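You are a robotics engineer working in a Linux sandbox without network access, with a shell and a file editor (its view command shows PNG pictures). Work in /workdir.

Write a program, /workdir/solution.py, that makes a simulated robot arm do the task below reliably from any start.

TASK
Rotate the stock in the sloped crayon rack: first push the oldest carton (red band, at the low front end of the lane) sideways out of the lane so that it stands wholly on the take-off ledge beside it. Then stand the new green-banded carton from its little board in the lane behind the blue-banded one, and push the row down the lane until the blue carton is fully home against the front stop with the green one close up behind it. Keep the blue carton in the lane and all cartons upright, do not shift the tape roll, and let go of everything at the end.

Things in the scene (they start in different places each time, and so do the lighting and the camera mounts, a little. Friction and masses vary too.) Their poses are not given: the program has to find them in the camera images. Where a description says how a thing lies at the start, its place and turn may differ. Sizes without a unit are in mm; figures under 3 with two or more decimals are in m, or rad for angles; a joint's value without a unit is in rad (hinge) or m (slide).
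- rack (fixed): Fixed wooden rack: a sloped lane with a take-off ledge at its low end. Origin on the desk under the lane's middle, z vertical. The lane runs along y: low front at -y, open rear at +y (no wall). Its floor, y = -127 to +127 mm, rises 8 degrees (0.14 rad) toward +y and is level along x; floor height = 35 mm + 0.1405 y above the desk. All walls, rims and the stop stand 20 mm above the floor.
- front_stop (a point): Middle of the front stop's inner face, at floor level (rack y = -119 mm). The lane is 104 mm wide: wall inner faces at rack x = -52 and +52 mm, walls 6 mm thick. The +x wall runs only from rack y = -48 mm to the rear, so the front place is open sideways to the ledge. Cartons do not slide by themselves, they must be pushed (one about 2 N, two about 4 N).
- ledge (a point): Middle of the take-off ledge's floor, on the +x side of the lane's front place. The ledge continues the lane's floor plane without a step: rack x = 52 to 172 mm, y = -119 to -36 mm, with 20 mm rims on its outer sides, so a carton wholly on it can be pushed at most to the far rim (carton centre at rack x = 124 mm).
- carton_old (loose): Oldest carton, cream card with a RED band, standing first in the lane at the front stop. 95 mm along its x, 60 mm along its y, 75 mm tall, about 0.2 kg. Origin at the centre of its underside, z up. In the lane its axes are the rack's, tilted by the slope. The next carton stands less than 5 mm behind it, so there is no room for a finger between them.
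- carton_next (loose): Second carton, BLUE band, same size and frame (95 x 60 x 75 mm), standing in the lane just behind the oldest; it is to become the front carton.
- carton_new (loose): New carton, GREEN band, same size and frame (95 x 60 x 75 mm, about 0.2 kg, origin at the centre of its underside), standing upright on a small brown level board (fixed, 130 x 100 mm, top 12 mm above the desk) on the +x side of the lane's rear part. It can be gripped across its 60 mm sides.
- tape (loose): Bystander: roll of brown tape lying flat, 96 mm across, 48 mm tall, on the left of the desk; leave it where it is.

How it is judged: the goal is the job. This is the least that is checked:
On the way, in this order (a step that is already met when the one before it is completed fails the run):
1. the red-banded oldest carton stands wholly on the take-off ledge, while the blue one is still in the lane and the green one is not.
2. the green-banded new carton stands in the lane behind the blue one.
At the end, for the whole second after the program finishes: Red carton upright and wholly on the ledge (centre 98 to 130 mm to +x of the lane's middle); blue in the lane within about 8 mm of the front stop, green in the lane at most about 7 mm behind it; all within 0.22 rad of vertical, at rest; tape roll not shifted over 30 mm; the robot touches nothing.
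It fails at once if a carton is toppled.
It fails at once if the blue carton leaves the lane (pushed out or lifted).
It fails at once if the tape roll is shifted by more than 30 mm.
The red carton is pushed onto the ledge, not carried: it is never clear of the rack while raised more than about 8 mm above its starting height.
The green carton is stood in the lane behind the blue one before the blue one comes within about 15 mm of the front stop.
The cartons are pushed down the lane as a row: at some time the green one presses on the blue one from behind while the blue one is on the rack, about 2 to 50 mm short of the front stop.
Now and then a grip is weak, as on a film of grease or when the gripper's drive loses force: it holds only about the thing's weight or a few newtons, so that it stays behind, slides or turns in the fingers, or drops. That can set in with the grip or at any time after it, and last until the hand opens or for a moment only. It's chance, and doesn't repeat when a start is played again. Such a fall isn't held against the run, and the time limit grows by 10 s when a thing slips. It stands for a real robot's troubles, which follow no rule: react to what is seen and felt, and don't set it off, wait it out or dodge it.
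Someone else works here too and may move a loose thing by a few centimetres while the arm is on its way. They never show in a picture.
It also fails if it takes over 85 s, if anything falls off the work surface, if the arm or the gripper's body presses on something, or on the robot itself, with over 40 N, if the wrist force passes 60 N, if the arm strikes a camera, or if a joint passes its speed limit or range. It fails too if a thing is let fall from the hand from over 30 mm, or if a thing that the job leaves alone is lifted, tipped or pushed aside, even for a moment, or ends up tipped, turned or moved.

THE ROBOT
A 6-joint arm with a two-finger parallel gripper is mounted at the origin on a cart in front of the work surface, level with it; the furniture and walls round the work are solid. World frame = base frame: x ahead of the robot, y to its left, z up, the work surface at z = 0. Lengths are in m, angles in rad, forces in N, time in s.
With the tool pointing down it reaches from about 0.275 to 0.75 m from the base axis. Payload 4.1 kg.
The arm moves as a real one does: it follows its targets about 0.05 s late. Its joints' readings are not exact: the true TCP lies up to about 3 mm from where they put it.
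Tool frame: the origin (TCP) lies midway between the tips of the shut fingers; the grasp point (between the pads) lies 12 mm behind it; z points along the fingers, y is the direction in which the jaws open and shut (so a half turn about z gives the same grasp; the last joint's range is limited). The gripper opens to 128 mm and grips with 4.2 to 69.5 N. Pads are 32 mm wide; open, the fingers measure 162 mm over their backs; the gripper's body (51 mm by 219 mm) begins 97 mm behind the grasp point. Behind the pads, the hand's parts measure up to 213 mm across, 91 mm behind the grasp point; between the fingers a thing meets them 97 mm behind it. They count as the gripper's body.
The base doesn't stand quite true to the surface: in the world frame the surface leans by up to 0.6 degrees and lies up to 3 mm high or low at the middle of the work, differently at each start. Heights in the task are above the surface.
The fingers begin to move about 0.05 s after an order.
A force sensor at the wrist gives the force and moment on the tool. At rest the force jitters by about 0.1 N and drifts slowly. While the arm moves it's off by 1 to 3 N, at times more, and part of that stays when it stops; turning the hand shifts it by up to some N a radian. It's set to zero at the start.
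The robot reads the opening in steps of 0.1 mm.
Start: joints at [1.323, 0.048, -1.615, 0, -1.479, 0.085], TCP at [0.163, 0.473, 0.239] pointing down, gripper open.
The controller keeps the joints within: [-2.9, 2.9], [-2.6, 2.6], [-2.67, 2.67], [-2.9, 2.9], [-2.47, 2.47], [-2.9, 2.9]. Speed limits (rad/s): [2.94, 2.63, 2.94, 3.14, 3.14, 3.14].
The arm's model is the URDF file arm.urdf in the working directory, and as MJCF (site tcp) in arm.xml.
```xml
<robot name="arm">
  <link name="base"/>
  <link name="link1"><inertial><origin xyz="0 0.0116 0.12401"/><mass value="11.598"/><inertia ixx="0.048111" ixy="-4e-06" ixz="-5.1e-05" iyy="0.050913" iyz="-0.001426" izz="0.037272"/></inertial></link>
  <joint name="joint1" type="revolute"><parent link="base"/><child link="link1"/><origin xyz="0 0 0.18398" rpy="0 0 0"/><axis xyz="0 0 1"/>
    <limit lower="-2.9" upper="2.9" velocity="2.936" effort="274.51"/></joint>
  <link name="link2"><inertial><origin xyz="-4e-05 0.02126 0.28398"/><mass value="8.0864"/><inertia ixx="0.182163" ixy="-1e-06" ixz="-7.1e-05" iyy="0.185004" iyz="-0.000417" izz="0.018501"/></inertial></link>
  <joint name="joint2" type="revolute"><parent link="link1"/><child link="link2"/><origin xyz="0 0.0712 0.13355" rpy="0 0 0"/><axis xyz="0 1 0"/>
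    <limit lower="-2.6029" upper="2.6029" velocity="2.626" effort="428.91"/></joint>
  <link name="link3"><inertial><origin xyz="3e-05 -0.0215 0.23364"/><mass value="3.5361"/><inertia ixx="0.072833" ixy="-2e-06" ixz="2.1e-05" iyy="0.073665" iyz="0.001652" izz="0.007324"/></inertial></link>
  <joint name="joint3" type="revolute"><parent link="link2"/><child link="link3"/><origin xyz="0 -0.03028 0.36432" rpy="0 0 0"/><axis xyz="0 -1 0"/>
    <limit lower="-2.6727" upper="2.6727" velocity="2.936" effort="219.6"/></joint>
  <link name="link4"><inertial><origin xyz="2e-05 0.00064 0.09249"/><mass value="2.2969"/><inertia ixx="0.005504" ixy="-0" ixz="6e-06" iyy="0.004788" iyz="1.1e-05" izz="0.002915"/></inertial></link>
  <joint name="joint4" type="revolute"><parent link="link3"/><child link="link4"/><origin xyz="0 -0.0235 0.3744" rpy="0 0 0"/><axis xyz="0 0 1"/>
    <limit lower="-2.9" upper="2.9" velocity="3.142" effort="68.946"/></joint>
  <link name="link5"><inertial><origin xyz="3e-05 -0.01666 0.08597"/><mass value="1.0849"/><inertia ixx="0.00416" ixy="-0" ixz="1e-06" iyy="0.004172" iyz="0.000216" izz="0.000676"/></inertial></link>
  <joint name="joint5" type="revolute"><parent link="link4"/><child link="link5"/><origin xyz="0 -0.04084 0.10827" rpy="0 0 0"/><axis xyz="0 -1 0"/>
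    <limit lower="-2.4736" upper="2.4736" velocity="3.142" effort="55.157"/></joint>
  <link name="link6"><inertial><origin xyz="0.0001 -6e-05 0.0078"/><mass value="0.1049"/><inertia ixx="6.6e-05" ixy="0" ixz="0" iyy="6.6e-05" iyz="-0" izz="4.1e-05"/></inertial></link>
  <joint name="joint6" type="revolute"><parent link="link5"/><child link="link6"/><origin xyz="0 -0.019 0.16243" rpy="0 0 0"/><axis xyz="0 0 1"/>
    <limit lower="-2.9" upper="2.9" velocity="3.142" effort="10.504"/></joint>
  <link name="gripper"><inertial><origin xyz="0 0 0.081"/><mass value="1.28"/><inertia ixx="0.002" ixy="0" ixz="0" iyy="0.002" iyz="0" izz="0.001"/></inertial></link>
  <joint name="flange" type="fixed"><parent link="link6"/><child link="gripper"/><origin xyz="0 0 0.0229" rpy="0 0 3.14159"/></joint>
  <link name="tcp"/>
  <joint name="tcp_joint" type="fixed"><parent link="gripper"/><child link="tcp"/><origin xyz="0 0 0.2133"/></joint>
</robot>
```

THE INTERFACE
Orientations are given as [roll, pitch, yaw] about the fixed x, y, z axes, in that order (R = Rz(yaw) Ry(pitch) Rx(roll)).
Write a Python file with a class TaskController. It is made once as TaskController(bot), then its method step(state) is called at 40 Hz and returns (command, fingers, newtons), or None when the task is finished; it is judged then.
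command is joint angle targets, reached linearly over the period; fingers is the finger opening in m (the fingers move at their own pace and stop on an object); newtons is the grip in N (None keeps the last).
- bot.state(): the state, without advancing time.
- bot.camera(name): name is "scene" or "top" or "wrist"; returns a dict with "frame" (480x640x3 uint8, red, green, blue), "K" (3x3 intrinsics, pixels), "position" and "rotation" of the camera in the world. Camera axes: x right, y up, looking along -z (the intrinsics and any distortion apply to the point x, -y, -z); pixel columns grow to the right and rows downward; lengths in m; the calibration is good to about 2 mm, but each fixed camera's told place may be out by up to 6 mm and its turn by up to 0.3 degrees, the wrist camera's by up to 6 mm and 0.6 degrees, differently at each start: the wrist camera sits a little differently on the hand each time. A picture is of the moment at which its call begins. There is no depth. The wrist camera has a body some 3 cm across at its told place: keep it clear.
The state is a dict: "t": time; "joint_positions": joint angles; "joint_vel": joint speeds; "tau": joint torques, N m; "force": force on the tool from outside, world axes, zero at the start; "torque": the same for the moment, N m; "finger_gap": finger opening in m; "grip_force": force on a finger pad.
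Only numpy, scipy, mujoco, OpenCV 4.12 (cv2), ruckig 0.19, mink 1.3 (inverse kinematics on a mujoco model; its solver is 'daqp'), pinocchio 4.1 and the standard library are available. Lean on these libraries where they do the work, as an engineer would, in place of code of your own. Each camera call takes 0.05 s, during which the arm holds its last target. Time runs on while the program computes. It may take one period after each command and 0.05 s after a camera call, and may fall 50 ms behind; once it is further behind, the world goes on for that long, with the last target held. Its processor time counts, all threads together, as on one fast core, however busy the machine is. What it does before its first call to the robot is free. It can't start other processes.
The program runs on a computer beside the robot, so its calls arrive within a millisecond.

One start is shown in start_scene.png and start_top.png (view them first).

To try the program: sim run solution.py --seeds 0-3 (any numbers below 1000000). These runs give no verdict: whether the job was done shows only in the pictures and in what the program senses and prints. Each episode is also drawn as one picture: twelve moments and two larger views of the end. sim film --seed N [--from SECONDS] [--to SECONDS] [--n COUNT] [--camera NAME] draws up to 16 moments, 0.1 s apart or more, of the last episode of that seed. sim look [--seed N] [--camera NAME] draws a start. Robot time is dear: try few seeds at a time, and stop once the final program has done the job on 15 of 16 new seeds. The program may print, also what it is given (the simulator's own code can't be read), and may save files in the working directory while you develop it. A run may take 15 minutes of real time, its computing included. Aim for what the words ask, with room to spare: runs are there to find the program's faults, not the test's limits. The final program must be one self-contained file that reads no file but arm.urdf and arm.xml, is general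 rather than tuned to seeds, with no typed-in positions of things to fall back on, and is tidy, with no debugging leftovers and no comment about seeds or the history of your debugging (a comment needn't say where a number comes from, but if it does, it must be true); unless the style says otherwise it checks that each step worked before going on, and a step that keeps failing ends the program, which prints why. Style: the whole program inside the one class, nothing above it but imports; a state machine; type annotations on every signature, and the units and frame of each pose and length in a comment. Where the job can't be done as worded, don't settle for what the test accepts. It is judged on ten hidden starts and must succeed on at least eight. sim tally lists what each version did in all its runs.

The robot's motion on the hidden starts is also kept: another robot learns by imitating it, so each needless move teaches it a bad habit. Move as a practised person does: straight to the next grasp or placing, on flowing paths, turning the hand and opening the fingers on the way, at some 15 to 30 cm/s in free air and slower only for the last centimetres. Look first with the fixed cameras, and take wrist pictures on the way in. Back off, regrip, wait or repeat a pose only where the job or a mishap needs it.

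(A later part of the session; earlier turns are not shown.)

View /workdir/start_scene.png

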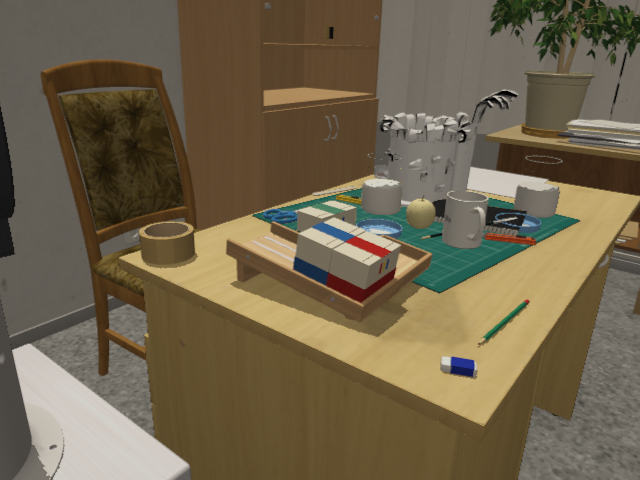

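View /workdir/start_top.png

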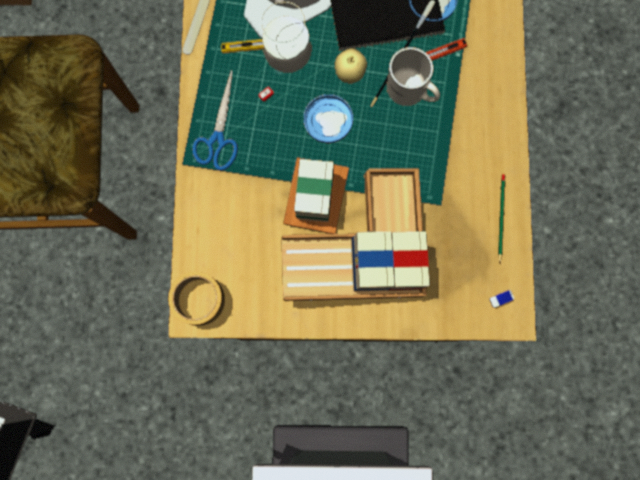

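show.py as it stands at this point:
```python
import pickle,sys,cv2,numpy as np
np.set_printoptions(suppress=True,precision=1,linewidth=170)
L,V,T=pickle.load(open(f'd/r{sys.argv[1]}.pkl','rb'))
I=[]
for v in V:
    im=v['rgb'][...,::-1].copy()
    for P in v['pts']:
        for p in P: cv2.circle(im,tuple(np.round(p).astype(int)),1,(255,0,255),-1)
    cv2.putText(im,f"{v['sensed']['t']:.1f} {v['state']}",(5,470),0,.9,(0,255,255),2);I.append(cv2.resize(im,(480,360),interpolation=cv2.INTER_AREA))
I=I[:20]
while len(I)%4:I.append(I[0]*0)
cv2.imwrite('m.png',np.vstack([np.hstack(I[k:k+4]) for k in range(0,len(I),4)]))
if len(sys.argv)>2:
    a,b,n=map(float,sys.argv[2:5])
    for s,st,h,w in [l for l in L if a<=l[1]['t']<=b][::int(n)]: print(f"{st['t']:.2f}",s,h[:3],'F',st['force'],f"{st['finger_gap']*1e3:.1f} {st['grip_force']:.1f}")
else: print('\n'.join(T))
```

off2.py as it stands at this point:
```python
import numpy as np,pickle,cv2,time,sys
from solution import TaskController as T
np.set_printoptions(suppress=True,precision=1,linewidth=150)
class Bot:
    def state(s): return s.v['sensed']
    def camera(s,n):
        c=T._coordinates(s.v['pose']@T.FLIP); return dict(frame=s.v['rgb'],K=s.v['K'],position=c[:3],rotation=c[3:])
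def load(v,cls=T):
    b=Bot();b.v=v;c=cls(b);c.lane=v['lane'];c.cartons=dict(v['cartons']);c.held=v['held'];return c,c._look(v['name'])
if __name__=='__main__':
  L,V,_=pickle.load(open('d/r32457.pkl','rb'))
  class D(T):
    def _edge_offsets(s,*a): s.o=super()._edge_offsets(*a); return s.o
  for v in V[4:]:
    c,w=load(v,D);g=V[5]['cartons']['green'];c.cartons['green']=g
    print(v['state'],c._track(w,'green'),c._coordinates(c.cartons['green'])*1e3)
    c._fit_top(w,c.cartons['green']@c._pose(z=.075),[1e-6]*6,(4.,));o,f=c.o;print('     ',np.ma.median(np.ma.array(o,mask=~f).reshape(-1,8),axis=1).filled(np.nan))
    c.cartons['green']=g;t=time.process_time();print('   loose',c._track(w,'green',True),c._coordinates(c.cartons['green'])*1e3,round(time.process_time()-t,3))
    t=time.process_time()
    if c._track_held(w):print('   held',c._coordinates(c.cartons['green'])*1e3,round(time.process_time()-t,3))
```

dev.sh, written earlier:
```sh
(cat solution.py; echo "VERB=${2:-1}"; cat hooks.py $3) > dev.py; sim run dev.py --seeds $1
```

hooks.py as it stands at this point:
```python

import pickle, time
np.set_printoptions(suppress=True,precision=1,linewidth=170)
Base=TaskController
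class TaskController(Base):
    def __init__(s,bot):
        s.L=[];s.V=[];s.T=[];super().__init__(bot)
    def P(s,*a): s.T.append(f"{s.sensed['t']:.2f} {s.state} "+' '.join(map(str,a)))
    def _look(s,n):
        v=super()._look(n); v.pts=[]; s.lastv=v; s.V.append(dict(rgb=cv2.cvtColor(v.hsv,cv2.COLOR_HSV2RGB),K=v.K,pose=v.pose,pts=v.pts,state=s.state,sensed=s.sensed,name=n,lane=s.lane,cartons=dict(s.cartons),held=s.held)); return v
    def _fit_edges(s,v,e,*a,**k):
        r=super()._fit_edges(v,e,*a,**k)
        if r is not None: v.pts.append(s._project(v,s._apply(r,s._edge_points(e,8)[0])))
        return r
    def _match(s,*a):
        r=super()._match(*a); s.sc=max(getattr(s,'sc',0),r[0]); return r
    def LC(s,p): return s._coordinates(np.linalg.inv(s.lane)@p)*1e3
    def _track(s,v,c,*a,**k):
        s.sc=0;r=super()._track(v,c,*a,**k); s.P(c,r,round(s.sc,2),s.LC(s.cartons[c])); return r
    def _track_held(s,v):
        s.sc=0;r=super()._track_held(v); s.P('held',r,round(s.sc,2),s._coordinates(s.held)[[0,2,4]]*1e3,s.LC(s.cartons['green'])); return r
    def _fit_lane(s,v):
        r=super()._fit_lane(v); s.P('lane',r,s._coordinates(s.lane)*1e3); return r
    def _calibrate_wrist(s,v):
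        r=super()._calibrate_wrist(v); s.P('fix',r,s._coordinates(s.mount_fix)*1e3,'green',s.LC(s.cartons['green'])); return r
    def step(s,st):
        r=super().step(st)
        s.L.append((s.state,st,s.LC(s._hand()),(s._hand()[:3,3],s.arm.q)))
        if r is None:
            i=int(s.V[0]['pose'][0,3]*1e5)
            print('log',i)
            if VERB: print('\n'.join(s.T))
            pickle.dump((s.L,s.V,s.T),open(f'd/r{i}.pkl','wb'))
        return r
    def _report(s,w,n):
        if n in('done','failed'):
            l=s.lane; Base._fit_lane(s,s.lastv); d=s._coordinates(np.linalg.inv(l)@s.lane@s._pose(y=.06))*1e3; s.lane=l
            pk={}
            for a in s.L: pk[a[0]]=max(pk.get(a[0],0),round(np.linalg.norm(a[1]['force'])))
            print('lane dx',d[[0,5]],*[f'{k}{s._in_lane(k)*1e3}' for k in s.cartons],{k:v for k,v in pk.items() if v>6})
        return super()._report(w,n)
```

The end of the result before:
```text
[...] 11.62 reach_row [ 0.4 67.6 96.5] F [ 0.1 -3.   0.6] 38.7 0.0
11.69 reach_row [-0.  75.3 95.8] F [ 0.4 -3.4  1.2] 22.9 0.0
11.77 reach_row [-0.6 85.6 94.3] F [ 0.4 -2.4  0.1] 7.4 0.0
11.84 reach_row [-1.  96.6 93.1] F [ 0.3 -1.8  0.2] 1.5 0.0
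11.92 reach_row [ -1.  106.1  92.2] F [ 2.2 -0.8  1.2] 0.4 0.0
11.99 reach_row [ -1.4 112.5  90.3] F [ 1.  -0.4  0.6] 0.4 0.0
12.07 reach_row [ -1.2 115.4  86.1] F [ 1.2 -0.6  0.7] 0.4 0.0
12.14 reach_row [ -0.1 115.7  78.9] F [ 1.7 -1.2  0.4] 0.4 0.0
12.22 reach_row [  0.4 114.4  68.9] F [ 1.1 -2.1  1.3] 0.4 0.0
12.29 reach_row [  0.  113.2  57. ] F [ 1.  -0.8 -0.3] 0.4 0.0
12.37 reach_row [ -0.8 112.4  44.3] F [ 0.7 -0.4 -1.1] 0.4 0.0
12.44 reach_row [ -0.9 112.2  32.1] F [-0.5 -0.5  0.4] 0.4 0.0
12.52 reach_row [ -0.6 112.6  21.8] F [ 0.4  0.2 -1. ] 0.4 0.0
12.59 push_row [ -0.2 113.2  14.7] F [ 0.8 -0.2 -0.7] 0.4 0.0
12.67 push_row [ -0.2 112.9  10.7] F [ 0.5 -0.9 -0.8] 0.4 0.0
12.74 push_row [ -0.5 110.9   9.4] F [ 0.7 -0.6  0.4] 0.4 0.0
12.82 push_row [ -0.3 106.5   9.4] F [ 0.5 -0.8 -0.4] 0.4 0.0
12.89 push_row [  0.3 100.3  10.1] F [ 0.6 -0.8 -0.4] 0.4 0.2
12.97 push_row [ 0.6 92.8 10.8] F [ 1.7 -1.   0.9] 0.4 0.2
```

```bash
cd /workdir; sed -i "s/        if r is None:$/        if r is None or np.linalg.norm(st['force'])>28:/" hooks.py; cat >> hooks.py <<'E'
    def _put_back(s):
        print('\n'.join(s.T)); pickle.dump((s.L,s.V,s.T),open(f"d/r{int(s.V[0]['pose'][0,3]*1e5)}.pkl",'wb')); print('log',int(s.V[0]['pose'][0,3]*1e5))
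        return super()._put_back()
E
sim film --seed 3 --from 9.6 --to 13.6 --n 16 --camera wrist; python3 show.py 33522 >/dev/null; python3 -c "
import cv2;a=cv2.imread('m.png');cv2.imwrite('m.png',a[:720])"; ls -t pics | head -1
```

View /workdir/m.png

```text
picture: /workdir/pics/part_0_3.png
part_0_3.png
```

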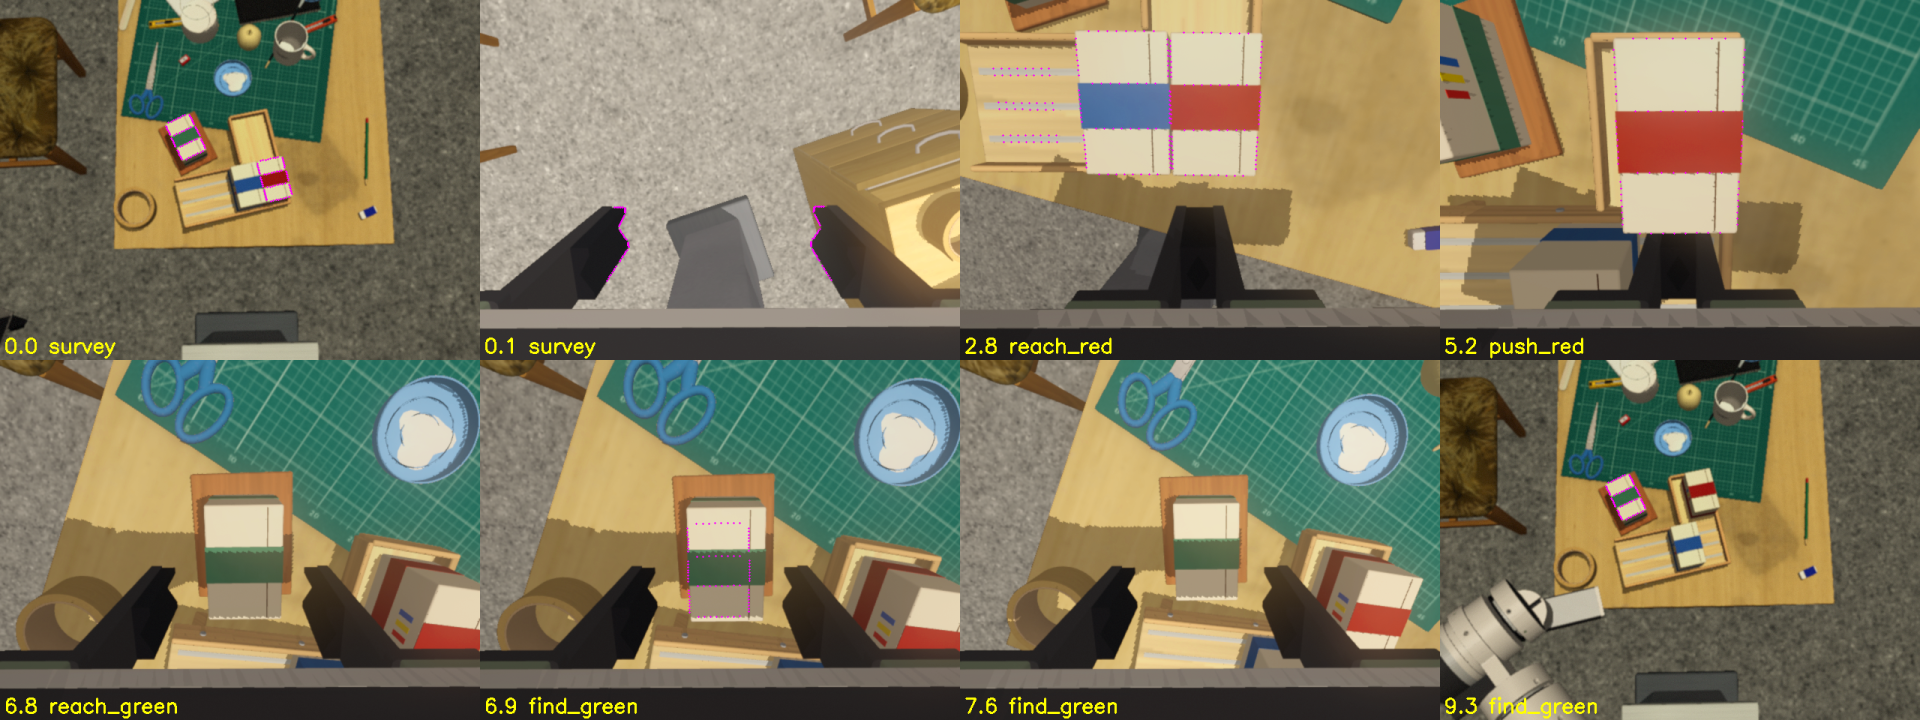

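View /workdir/pics/part_0_3.png

```bash
cd /workdir; python3 - <<'E'
import pickle,cv2,numpy as np
L,V,T=pickle.load(open('d/r33522.pkl','rb'))
im=V[4]['rgb'];h=cv2.cvtColor(im,cv2.COLOR_RGB2HSV)
for p in[(280,290),(280,330),(280,370),(220,330),(320,330),(100,400),(200,450),(200,200),(170,300)]:print(p,im[p],h[p])
E
sh dev.sh 3
```

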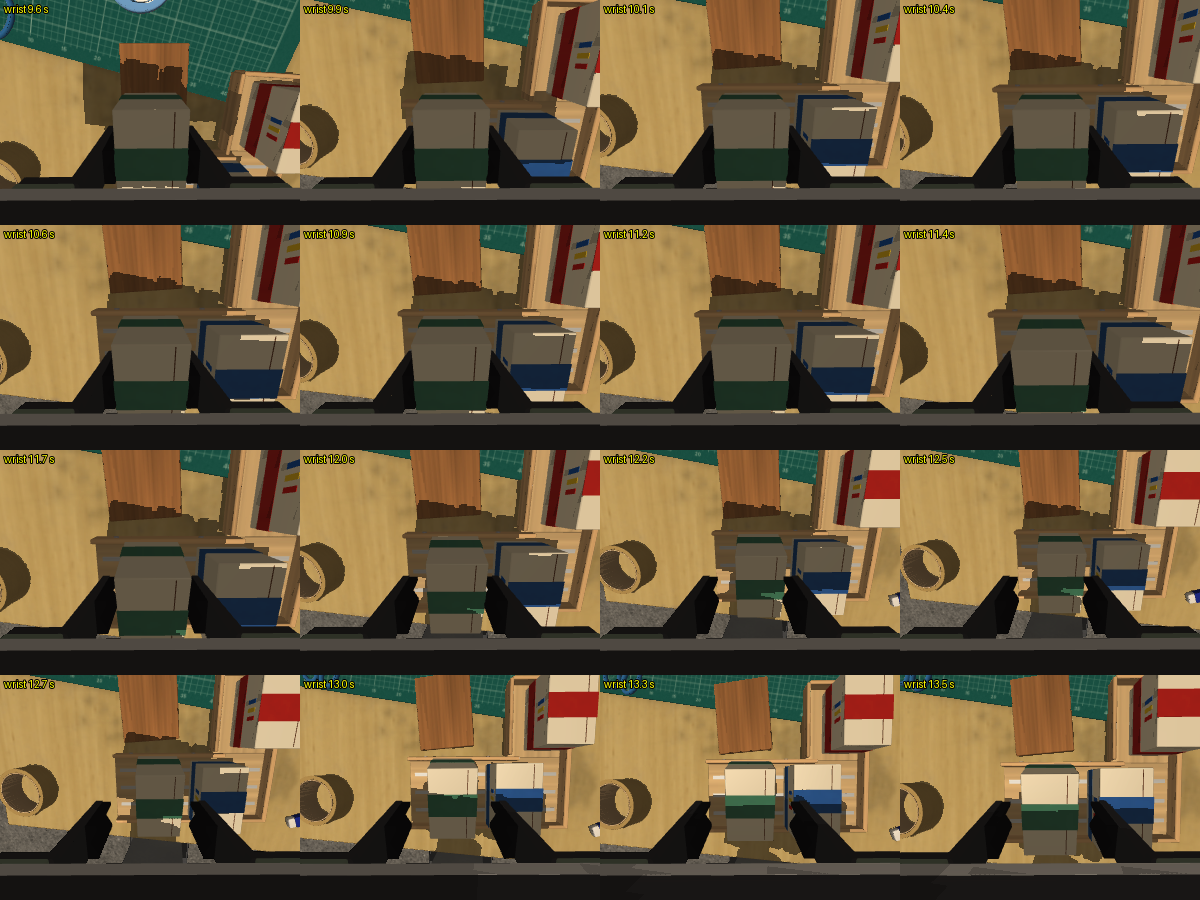

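```text
(280, 290) [61 88 62] [61 78 88]
(280, 330) [69 90 64] [54 74 90]
(280, 370) [76 92 66] [48 72 92]
(220, 330) [231 219 188] [ 22  47 231]
(320, 330) [159 142 117] [ 18  67 159]
(100, 400) [ 39 112  94] [ 83 166 112]
(200, 450) [ 74 132 110] [ 79 112 132]
(200, 200) [210 180 112] [ 21 119 210]
(170, 300) [189 127  73] [ 14 156 189]
seed 3: stopped at 13.53 s: the force at the wrist passed 60 N (13.53 s, 0.13 s of it while the program computed)
  peaks (forces smoothed over 0.04 s; joint_speed as a share of its limit): {'wrist_N': 67.36, 'joint_speed': 0.31}
  printed:
    10.4 s, set_down: the carton caught on a wall -> lift
    10.8 s, lift: the carton slid in the fingers -> put_back
    0.21 survey fix True [-0.6  0.4  3.9 12.   1.5  3.8] green [ 148.7   77.4  -34.1 -139.4   12.9   92. ]
    3.26 reach_red red True 0.9 [  0.7 -84.9  -5.7  -0.    0.   -7.4]
    3.26 reach_red blue True 0.89 [  1.6 -22.8  -5.2  -0.   -0.   -2. ]
    3.26 reach_red lane True [506.6 -83.3  30.6 140.    0.7  41.5]
    5.63 push_red red True 0.89 [113.1 -90.8   1.5  -0.   -0.   -1.8]
    7.33 reach_green green True 0.89 [ 142.4   79.   -33.  -139.5   12.4   93.4]
    8.38 grasp green True 0.87 [ 142.1   78.6  -31.2 -139.4   12.5   94.3]
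    9.08 lift held True 0.92 [ -0.2 -22.   -0.5] [ 142.9   88.    32.8 -139.3   10.    94.8]
    10.06 carry blue True 0.8 [ -6.2 -29.2  -0.9  -0.   -0.   -3. ]
    10.06 carry held True 0.92 [ -0.2 -22.   -0.5] [ 2.9 62.5 33.6 -4.6  3.2  3.1]
    10.43 set_down held True 0.92 [ -0.2 -22.   -0.5] [ 0.8 59.6 20.5 -0.2 -0.3 -0.1]
    10.81 lift held True 0.85 [   3.1  -20.8 -115.9] [   4.6   62.4   32.9    0.8 -116.1   -0.6]
    log 31212
seed 3 drawn, picture: /workdir/pics/film_12_3.png
1 run
```

```bash
cd /workdir; cat > ba.py <<'E'
from off2 import *
from scipy.optimize import least_squares
ims=[]
for f in [32457,33522,30798,31212]:
    L,V,_=pickle.load(open(f'd/r{f}.pkl','rb'))
    print(f)
    for v in V[2:]:
        if v['name']!='wrist' or v['sensed']['t']>16:continue
        c,w=load(v);c.lane=V[3]['lane'];out=[]
        for k in['red','blue','green']:
            if k=='green' and v['state'] in('lift','carry'):continue
            if c._track(w,k):out+=[k,c._lane_point(c.cartons[k]@c._pose(z=.075))*1e3]
        l=c.lane
        if c._fit_lane(w):out+=['lane',c._coordinates(np.linalg.inv(l)@c.lane@c._pose(y=.06))[[0,5]]*1e3]
        c.lane=l
        print('  ',v['state'],c._lane_point(w.pose)*1e3,*out)
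    v=V[2];im=cv2.resize(v['rgb'][30:260,:300],None,fx=3,fy=3,interpolation=cv2.INTER_CUBIC)
    c,w=load(v)
    for P in v['pts']+[c._project(w,c._apply(V[3]['lane'],np.array([(x,y,.02) for x in(-.058,-.052,.052,.058) for y in np.arange(.03,.128,.01)])))]:
        for p in P: cv2.circle(im,tuple(np.round((p-[0,30])*3+1).astype(int)),1,(255,0,255),-1)
    ims.append(im)
cv2.imwrite('m.png',np.vstack([np.hstack(ims[:2]),np.hstack(ims[2:])])[...,::-1])
E
python3 ba.py
```

View /workdir/m.png

```text
32457
   reach_red [  7.1 -83.6 285.8] red [  1.6 -90.   74.7] blue [  1.2 -28.1  75. ] lane [ 0.  -0.4]
   push_red [130.5 -86.5 221. ] red [114.  -90.7  75.1] lane [-1.5  5. ]
   reach_green [229.6  48.  270.8] red [113.  -91.5  74.5] green [147.8  50.4  45.9]
   grasp [228.7  43.  187.8] green [147.7  50.1  46.9]
   lift [229.1  51.7 248.6] red [113.3 -79.7  75.4]
   carry [ 88.9  64.8 247.4] blue [ -0.3 -29.   75. ]
   set_down [ 85.   63.6 214.7] blue [  0.6 -28.2  77.3]
   set_down [ 85.2  63.7 214.8] blue [ -0.1 -28.9  75.8] green [-0.4 59.6 76.4]
   withdraw [ 85.6  42.5 311.1] red [114.5 -92.3  73.2] blue [ -0.3 -92.   73.7] green [ -0.5 -31.5  73.6] lane [-1.1  3.5]
33522
   reach_red [ -4.2 -81.8 287. ] red [ -1.5 -90.   74.6] blue [ -0.9 -28.3  75. ] lane [-0.  -0.2]
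   push_red [128.5 -92.8 222.4] red [114.  -90.8  74.6] lane [-1.3  4.6]
   reach_green [218.9 127.5 259.9] red [113.9 -91.1  74.2]
   find_green [220.3 130.3 259.2] red [114.3 -89.8  75.5]
   find_green [222.2 138.2 304.2] red [114.1 -91.1  74. ] lane [-1.   4.1]
   reach_green [220.6 132.9 266.1] red [114.3 -89.8  75.4]
   find_green [220.6 132.5 262.7] red [115.4 -87.1  78.1]
   find_green [222.3 138.5 304.3] red [114.2 -91.   74. ] lane [-0.9  6.3]
   reach_green [220.6 132.8 266.1] red [114.2 -89.9  75.3]
   find_green [220.6 132.5 262.7] red [113.8 -91.2  74.1]
30798
   reach_red [  7.3 -84.8 291.4] red [  0.1 -90.   74.7] blue [ -3.1 -28.1  75. ] lane [0.  0.7]
   push_red [132.1 -89.9 223.4] red [113.9 -90.7  75.5] lane [-2.4 10.7]
   reach_green [229.5 109.  264.9] red [114.2 -88.4  77.6] green [140.9  66.3  44.4]
   grasp [226.6 100.7 182.8] green [141.   65.7  45.7]
   lift [227.  109.5 243.8]
   carry [ 91.6  63.7 248.5] blue [ -5.6 -29.2  74.6]
   set_down [ 86.8  59.9 217.1] blue [ -4.7 -29.   75.9]
   set_down [ 86.9  60.  217.1] blue [ -4.5 -29.1  76.2] green [-0.5 59.3 77.1]
   withdraw [ 87.2  39.6 313.6] red [113.9 -92.   73.2] blue [ -5.9 -92.4  72.2] green [ -1.6 -31.3  72.1] lane [-1.9  4. ]
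31212
   reach_red [ -6.5 -88.  290.6] red [ -4.4 -90.   74.5] blue [ -3.8 -27.9  75. ] lane [-0.  -0.3]
   push_red [126.  -89.  220.4] red [113.1 -90.8  76.5] lane [-2.   4.7]
   reach_green [220.3 119.3 262.9] red [111.8 -91.3  75.6] green [142.4  89.5  41.3]
   grasp [222.9 117.  178.1] green [142.1  89.1  43. ]
   lift [223.1 126.3 242.3]
   carry [ 84.9  64.8 245.9] blue [ -6.2 -29.1  74.1]
   set_down [ 82.2  60.7 233.1] blue [ -6.1 -28.9  74.6] green [ 11.1  57.  108.2]
   lift [ 82.5  63.  244.4] blue [ -6.  -28.9  74.4]
```

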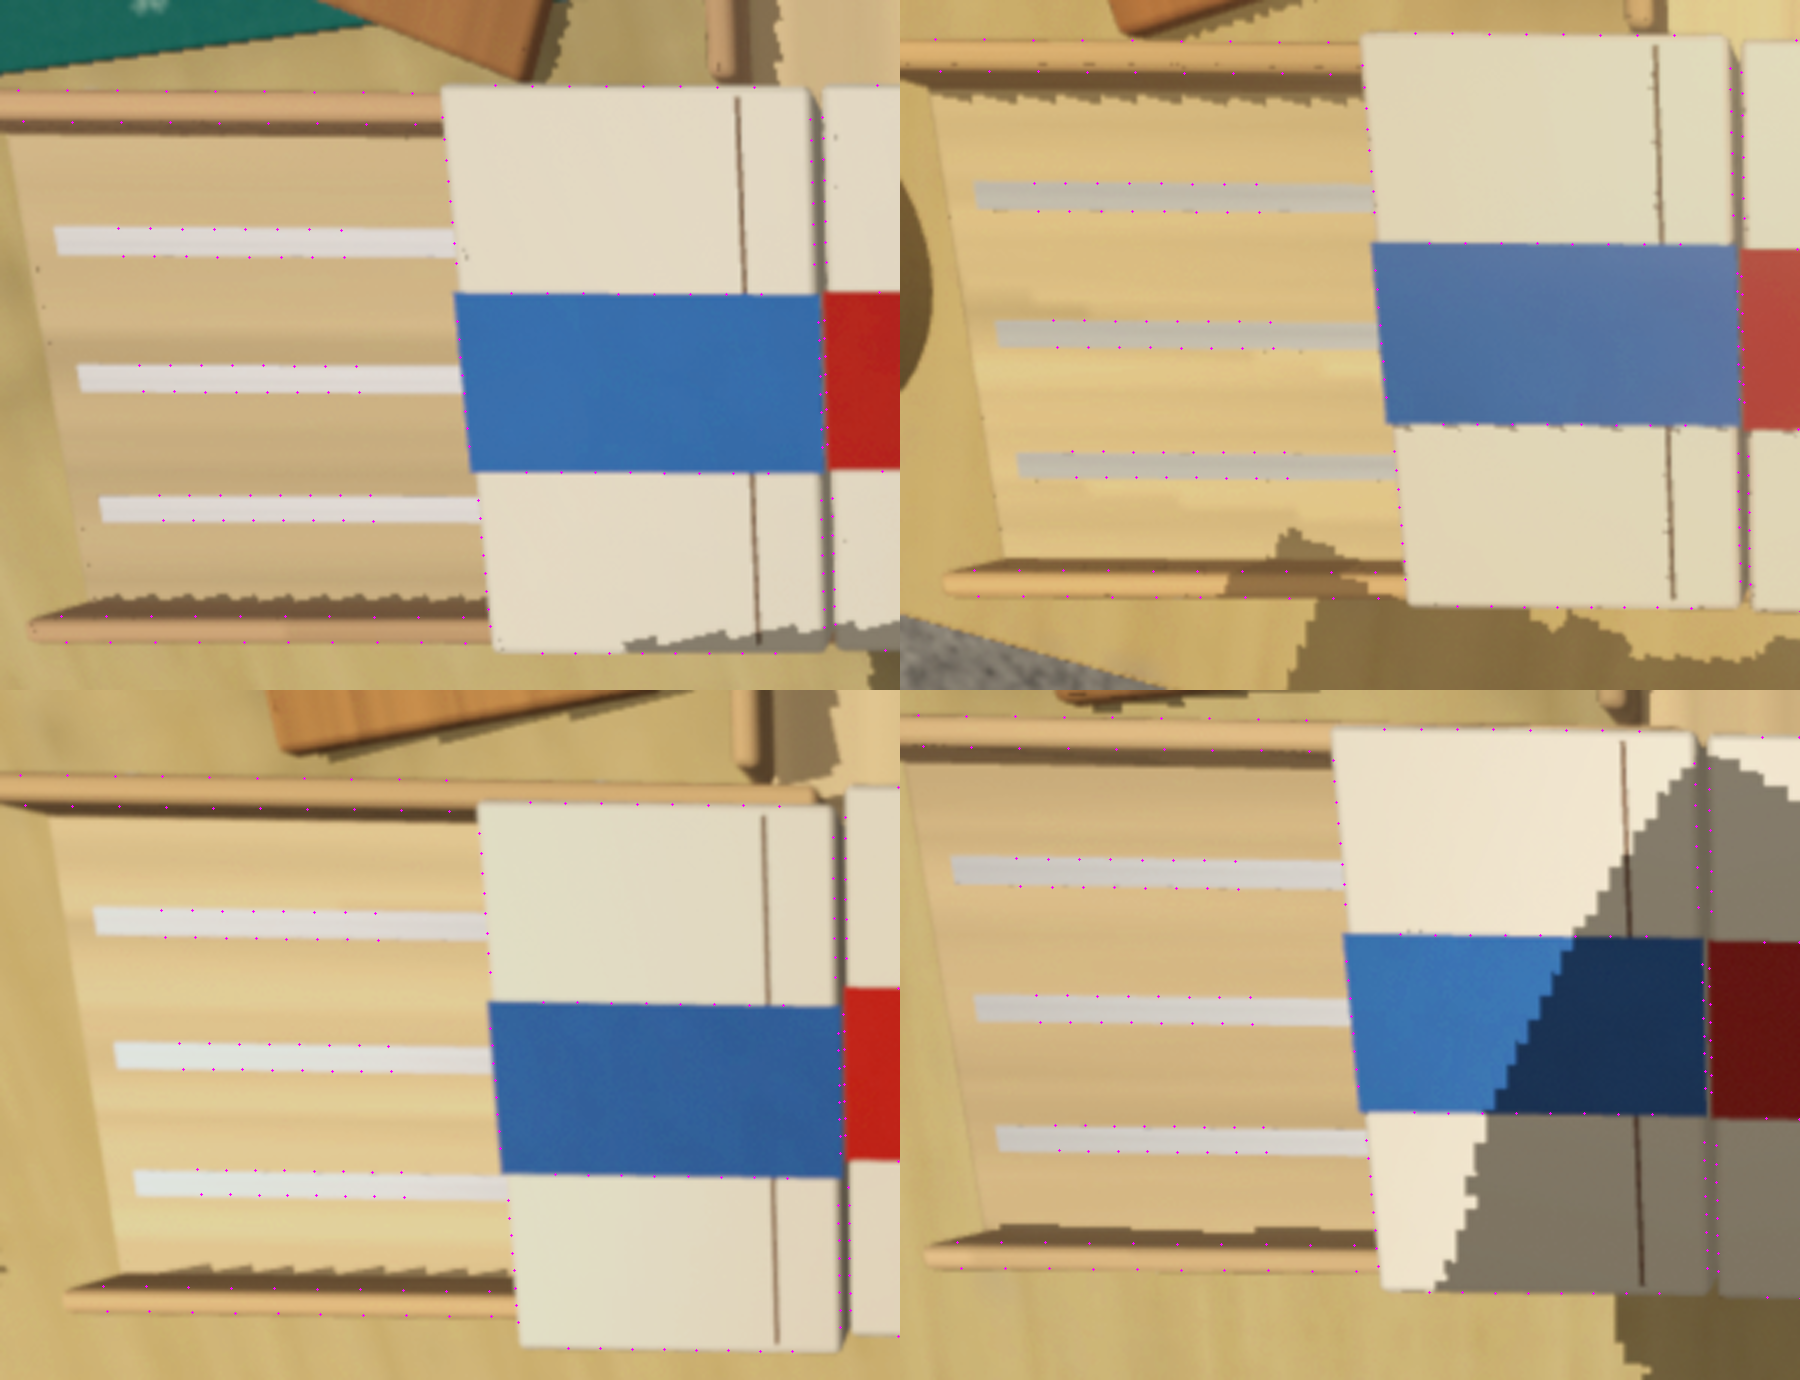

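```bash
cd /workdir; cat > ba2.py <<'E'
from off2 import *
from scipy.optimize import least_squares
np.set_printoptions(precision=2)
class D(T):
    def _edge_offsets(s,v,c,n,w): o,f=super()._edge_offsets(v,c,n,w); s.m=(c+o[:,None]*n,n,f,o); return o,f
    def _fit_edges(s,v,e,*a,**k): s.e=e; return super()._fit_edges(v,e,*a,**k)
P=T._pose;C=T._coordinates;inv=np.linalg.inv
obs=[];poses={};G=dict(k1=0,f=0,cx=0,cy=0,ox=0,oy=0,bx=0,by=0,bz=0,sx=0,dt=0,pw=0,pa=0,pd=0,pg=0,pz=0,pt=0,px=0)
ids=sys.argv[1:]
for f in ids:
    L,V,_=pickle.load(open(f'd/r{f}.pkl','rb'))
    c,w=load(V[1],D);c._calibrate_wrist(w);fix=c.mount_fix;poses[f,'m']=fix
    obs.append((f,'pad',T._apply(inv(w.hand)@w.pose,T._edge_points(c.e,8)[0]),c.m,inv(w.hand)@w.pose,np.zeros(3)));K=w.K
    for i,v in enumerate(V[2:],2):
        st=v['state']
        if v['name']!='wrist' or v['sensed']['t']>17 or st=='lift':continue
        c,w=load(v,D);c.lane=V[3]['lane']
        c.sensed=dict(c.sensed,joint_positions=c.sensed['joint_positions']+.01*c.sensed['joint_vel']);vel=((c._hand()@inv(w.hand)@w.pose)-w.pose)[:3,3]/.01
        for k in['red','blue','green','lane']:
            if k=='lane':
                if not c._fit_lane(w):continue
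                key='lane';p=c.lane
            else:
                if k=='green' and st not in('reach_green','grasp'):continue
                if k=='red' and st not in('reach_red','push_red','withdraw'):continue
                if not c._track(w,k):continue
                key=k+str(st=='reach_red' if k=='red' else st=='withdraw');p=c.cartons[k]@P(z=.075)
            poses.setdefault((f,key),p);obs.append((f,key,T._edge_points(c.e,8)[0],c.m,w.pose@inv(fix),vel))
keys=list(poses)
def solve(free):
    def res(x,ret=False):
        g=dict(G);g.update(zip(free,x));d={k:x[len(free)+6*i:][:6]*1e-3 for i,k in enumerate(keys)};Q={k:poses[k]@P(*d[k]) for k in keys};r=[];pr=[]
        for f,key,X,(u,n,ok,o),cam,vel in obs:
            X=X.copy();S=np.sign(X)*1e-3;e=np.arange(len(X))//8
            if key=='pad':
                a=np.abs(X[:,0]);X[:,1]+=S[:,1]*(g['pg']+g['pd']*np.clip(1-a/.0106,0,1)-g['pt']*X[:,2]/.05);X[:,0]+=S[:,0]*np.interp(a,[0,.0106,.015],[0,g['pa'],g['pw']])+1e-3*g['px'];X[:,2]+=g['pz']*1e-3
            elif key=='lane': X[:,0]*=1+g['sx']/30
            else:
                e%=5;X[e==0,0]+=S[e==0,0]*g['bx'];X[e==1,0]+=S[e==1,0]*g['ox'];X[e==2,1]+=S[e==2,1]*g['by'];X[e>2,1]+=S[e>2,1]*g['oy'];X[(e==0)|(e==2),2]+=g['bz']*1e-3
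            if key!='pad':X=T._apply(Q[f,key],X)+vel*g['dt']*1e-3
            Y=T._apply(inv(cam@Q[f,'m']),X);y=Y[:,:2]/Y[:,2:];y=y*(1+g['k1']*.01*(y**2).sum(1))[:,None]
            y=y*K[0,0]*(1+g['f']*.01)+K[:2,2]+[g['cx'],g['cy']]
            z=((y-u)*n).sum(1)[ok]/.3;r.append(np.sign(z)*np.sqrt(np.log1p(z*z))*.6)
        for f,key in keys:
            if key=='m':pr.append(C(Q[f,key])/([.003]*3+[.005]*3))
            elif key=='lane':c=C(Q[f,key]);pr.append([d[f,key][1]*1e3,(c[2]-.035)/.002,(c[3]-.14)/.005,c[4]/.005])
            elif 'green' in key:c=C(inv(Q[f,'lane']@P(roll=-.14))@Q[f,key]);pr.append([(c[2]-.052)/.0003,c[3]/.001,c[4]/.001])
            else:c=C(inv(Q[f,'lane'])@Q[f,key]);pr.append([(c[2]-.075)/.0003,c[3]/.001,c[4]/.001])
        return Q if ret else np.concatenate(r+pr)
    s=least_squares(res,np.zeros(len(free)+6*len(keys)),max_nfev=25);Q=res(s.x,1)
    print(round(s.cost,1),dict(zip(free,s.x.round(2).tolist())))
    for f in ids:print('   ',f,C(Q[f,'m'])*1e3,C(Q[f,'lane'])[2:5]*1e3,'first',C(poses[f,'m'])*1e3)
m='ox oy bx by bz sx'.split();p='pw pa pd pt'.split()
for fr in([],m+p,m+p+['k1'],m+p+['k1','f','cx','cy','dt','pg']):solve(fr)
E
OMP_NUM_THREADS=1 python3 ba2.py 32457 33522 30798 31212
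```

```text
429.1 {}
    32457 [-4.19 -4.57  2.45  2.63 10.71  1.26] [ 36.68 152.46   1.8 ] first [-3.39 -3.53  2.26  7.87  7.93  5.62]
    33522 [ 2.11 -2.32  1.53  8.7   7.3   1.91] [ 34.87 150.42   1.77] first [ 3.17 -1.38  1.38 13.59  2.83  3.85]
    30798 [-1.82 -5.55 -0.3  -1.02 -1.01 -9.7 ] [ 33.7  156.     3.57] first [ 0.03 -4.71 -0.36  3.79 -7.97 -3.78]
    31212 [-2.6  -1.28  4.2   2.52  9.68 -1.31] [ 31.56 146.75  -5.51] first [-0.64  0.44  3.86 12.03  1.65  3.74]
312.5 {'ox': -0.43, 'oy': -0.3, 'bx': -0.13, 'by': -0.15, 'bz': 0.37, 'sx': -0.02, 'pw': -0.3, 'pa': 0.18, 'pd': -0.03, 'pt': 0.19}
    32457 [-4.43 -3.81  2.21  6.11 12.01  2.47] [ 37.59 144.19   0.65] first [-3.39 -3.53  2.26  7.87  7.93  5.62]
    33522 [ 2.98 -2.16  1.41  9.34  3.69  3.75] [ 36.06 145.64   4.03] first [ 3.17 -1.38  1.38 13.59  2.83  3.85]
    30798 [-2.27 -4.98 -0.35  2.38  1.12 -9.06] [ 34.34 147.39   1.02] first [ 0.03 -4.71 -0.36  3.79 -7.97 -3.78]
    31212 [-2.29 -0.64  3.91  6.22  8.28 -0.72] [ 32.43 143.27  -9.38] first [-0.64  0.44  3.86 12.03  1.65  3.74]
307.2 {'ox': -0.42, 'oy': -0.3, 'bx': -0.13, 'by': -0.15, 'bz': 0.38, 'sx': -0.03, 'pw': -0.3, 'pa': 0.18, 'pd': -0.04, 'pt': 0.21, 'k1': 0.33}
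    32457 [-4.57 -3.73  2.11  6.49 12.63  2.38] [ 37.38 143.59  -0.24] first [-3.39 -3.53  2.26  7.87  7.93  5.62]
    33522 [ 3.04 -2.01  1.3  10.08  3.37  3.78] [ 35.94 144.3    3.77] first [ 3.17 -1.38  1.38 13.59  2.83  3.85]
    30798 [-2.38 -4.91 -0.44  2.68  1.57 -9.25] [ 34.12 147.    -0.23] first [ 0.03 -4.71 -0.36  3.79 -7.97 -3.78]
    31212 [-2.32 -0.59  3.81  6.41  8.39 -0.85] [ 32.29 143.01 -10.42] first [-0.64  0.44  3.86 12.03  1.65  3.74]
292.8 {'ox': -0.42, 'oy': -0.31, 'bx': -0.13, 'by': -0.14, 'bz': 0.35, 'sx': -0.01, 'pw': -0.28, 'pa': 0.15, 'pd': -0.05, 'pt': 0.18, 'k1': 0.15, 'f': 0.28, 'cx': -0.04, 'cy': -0.22, 'dt': 2.49, 'pg': -0.02}
    32457 [-4.33 -3.62  1.61  7.54 11.62  3.33] [ 37.37 143.76  -1.65] first [-3.39 -3.53  2.26  7.87  7.93  5.62]
    33522 [ 3.09 -2.25  0.88  9.36  3.11  3.89] [ 35.89 143.78   3.42] first [ 3.17 -1.38  1.38 13.59  2.83  3.85]
    30798 [-2.19 -4.71 -0.99  4.    0.83 -8.48] [ 34.19 147.17  -1.35] first [ 0.03 -4.71 -0.36  3.79 -7.97 -3.78]
    31212 [-1.9  -0.59  3.36  6.9   6.68  0.65] [ 32.38 143.53 -10.06] first [-0.64  0.44  3.86 12.03  1.65  3.74]
```

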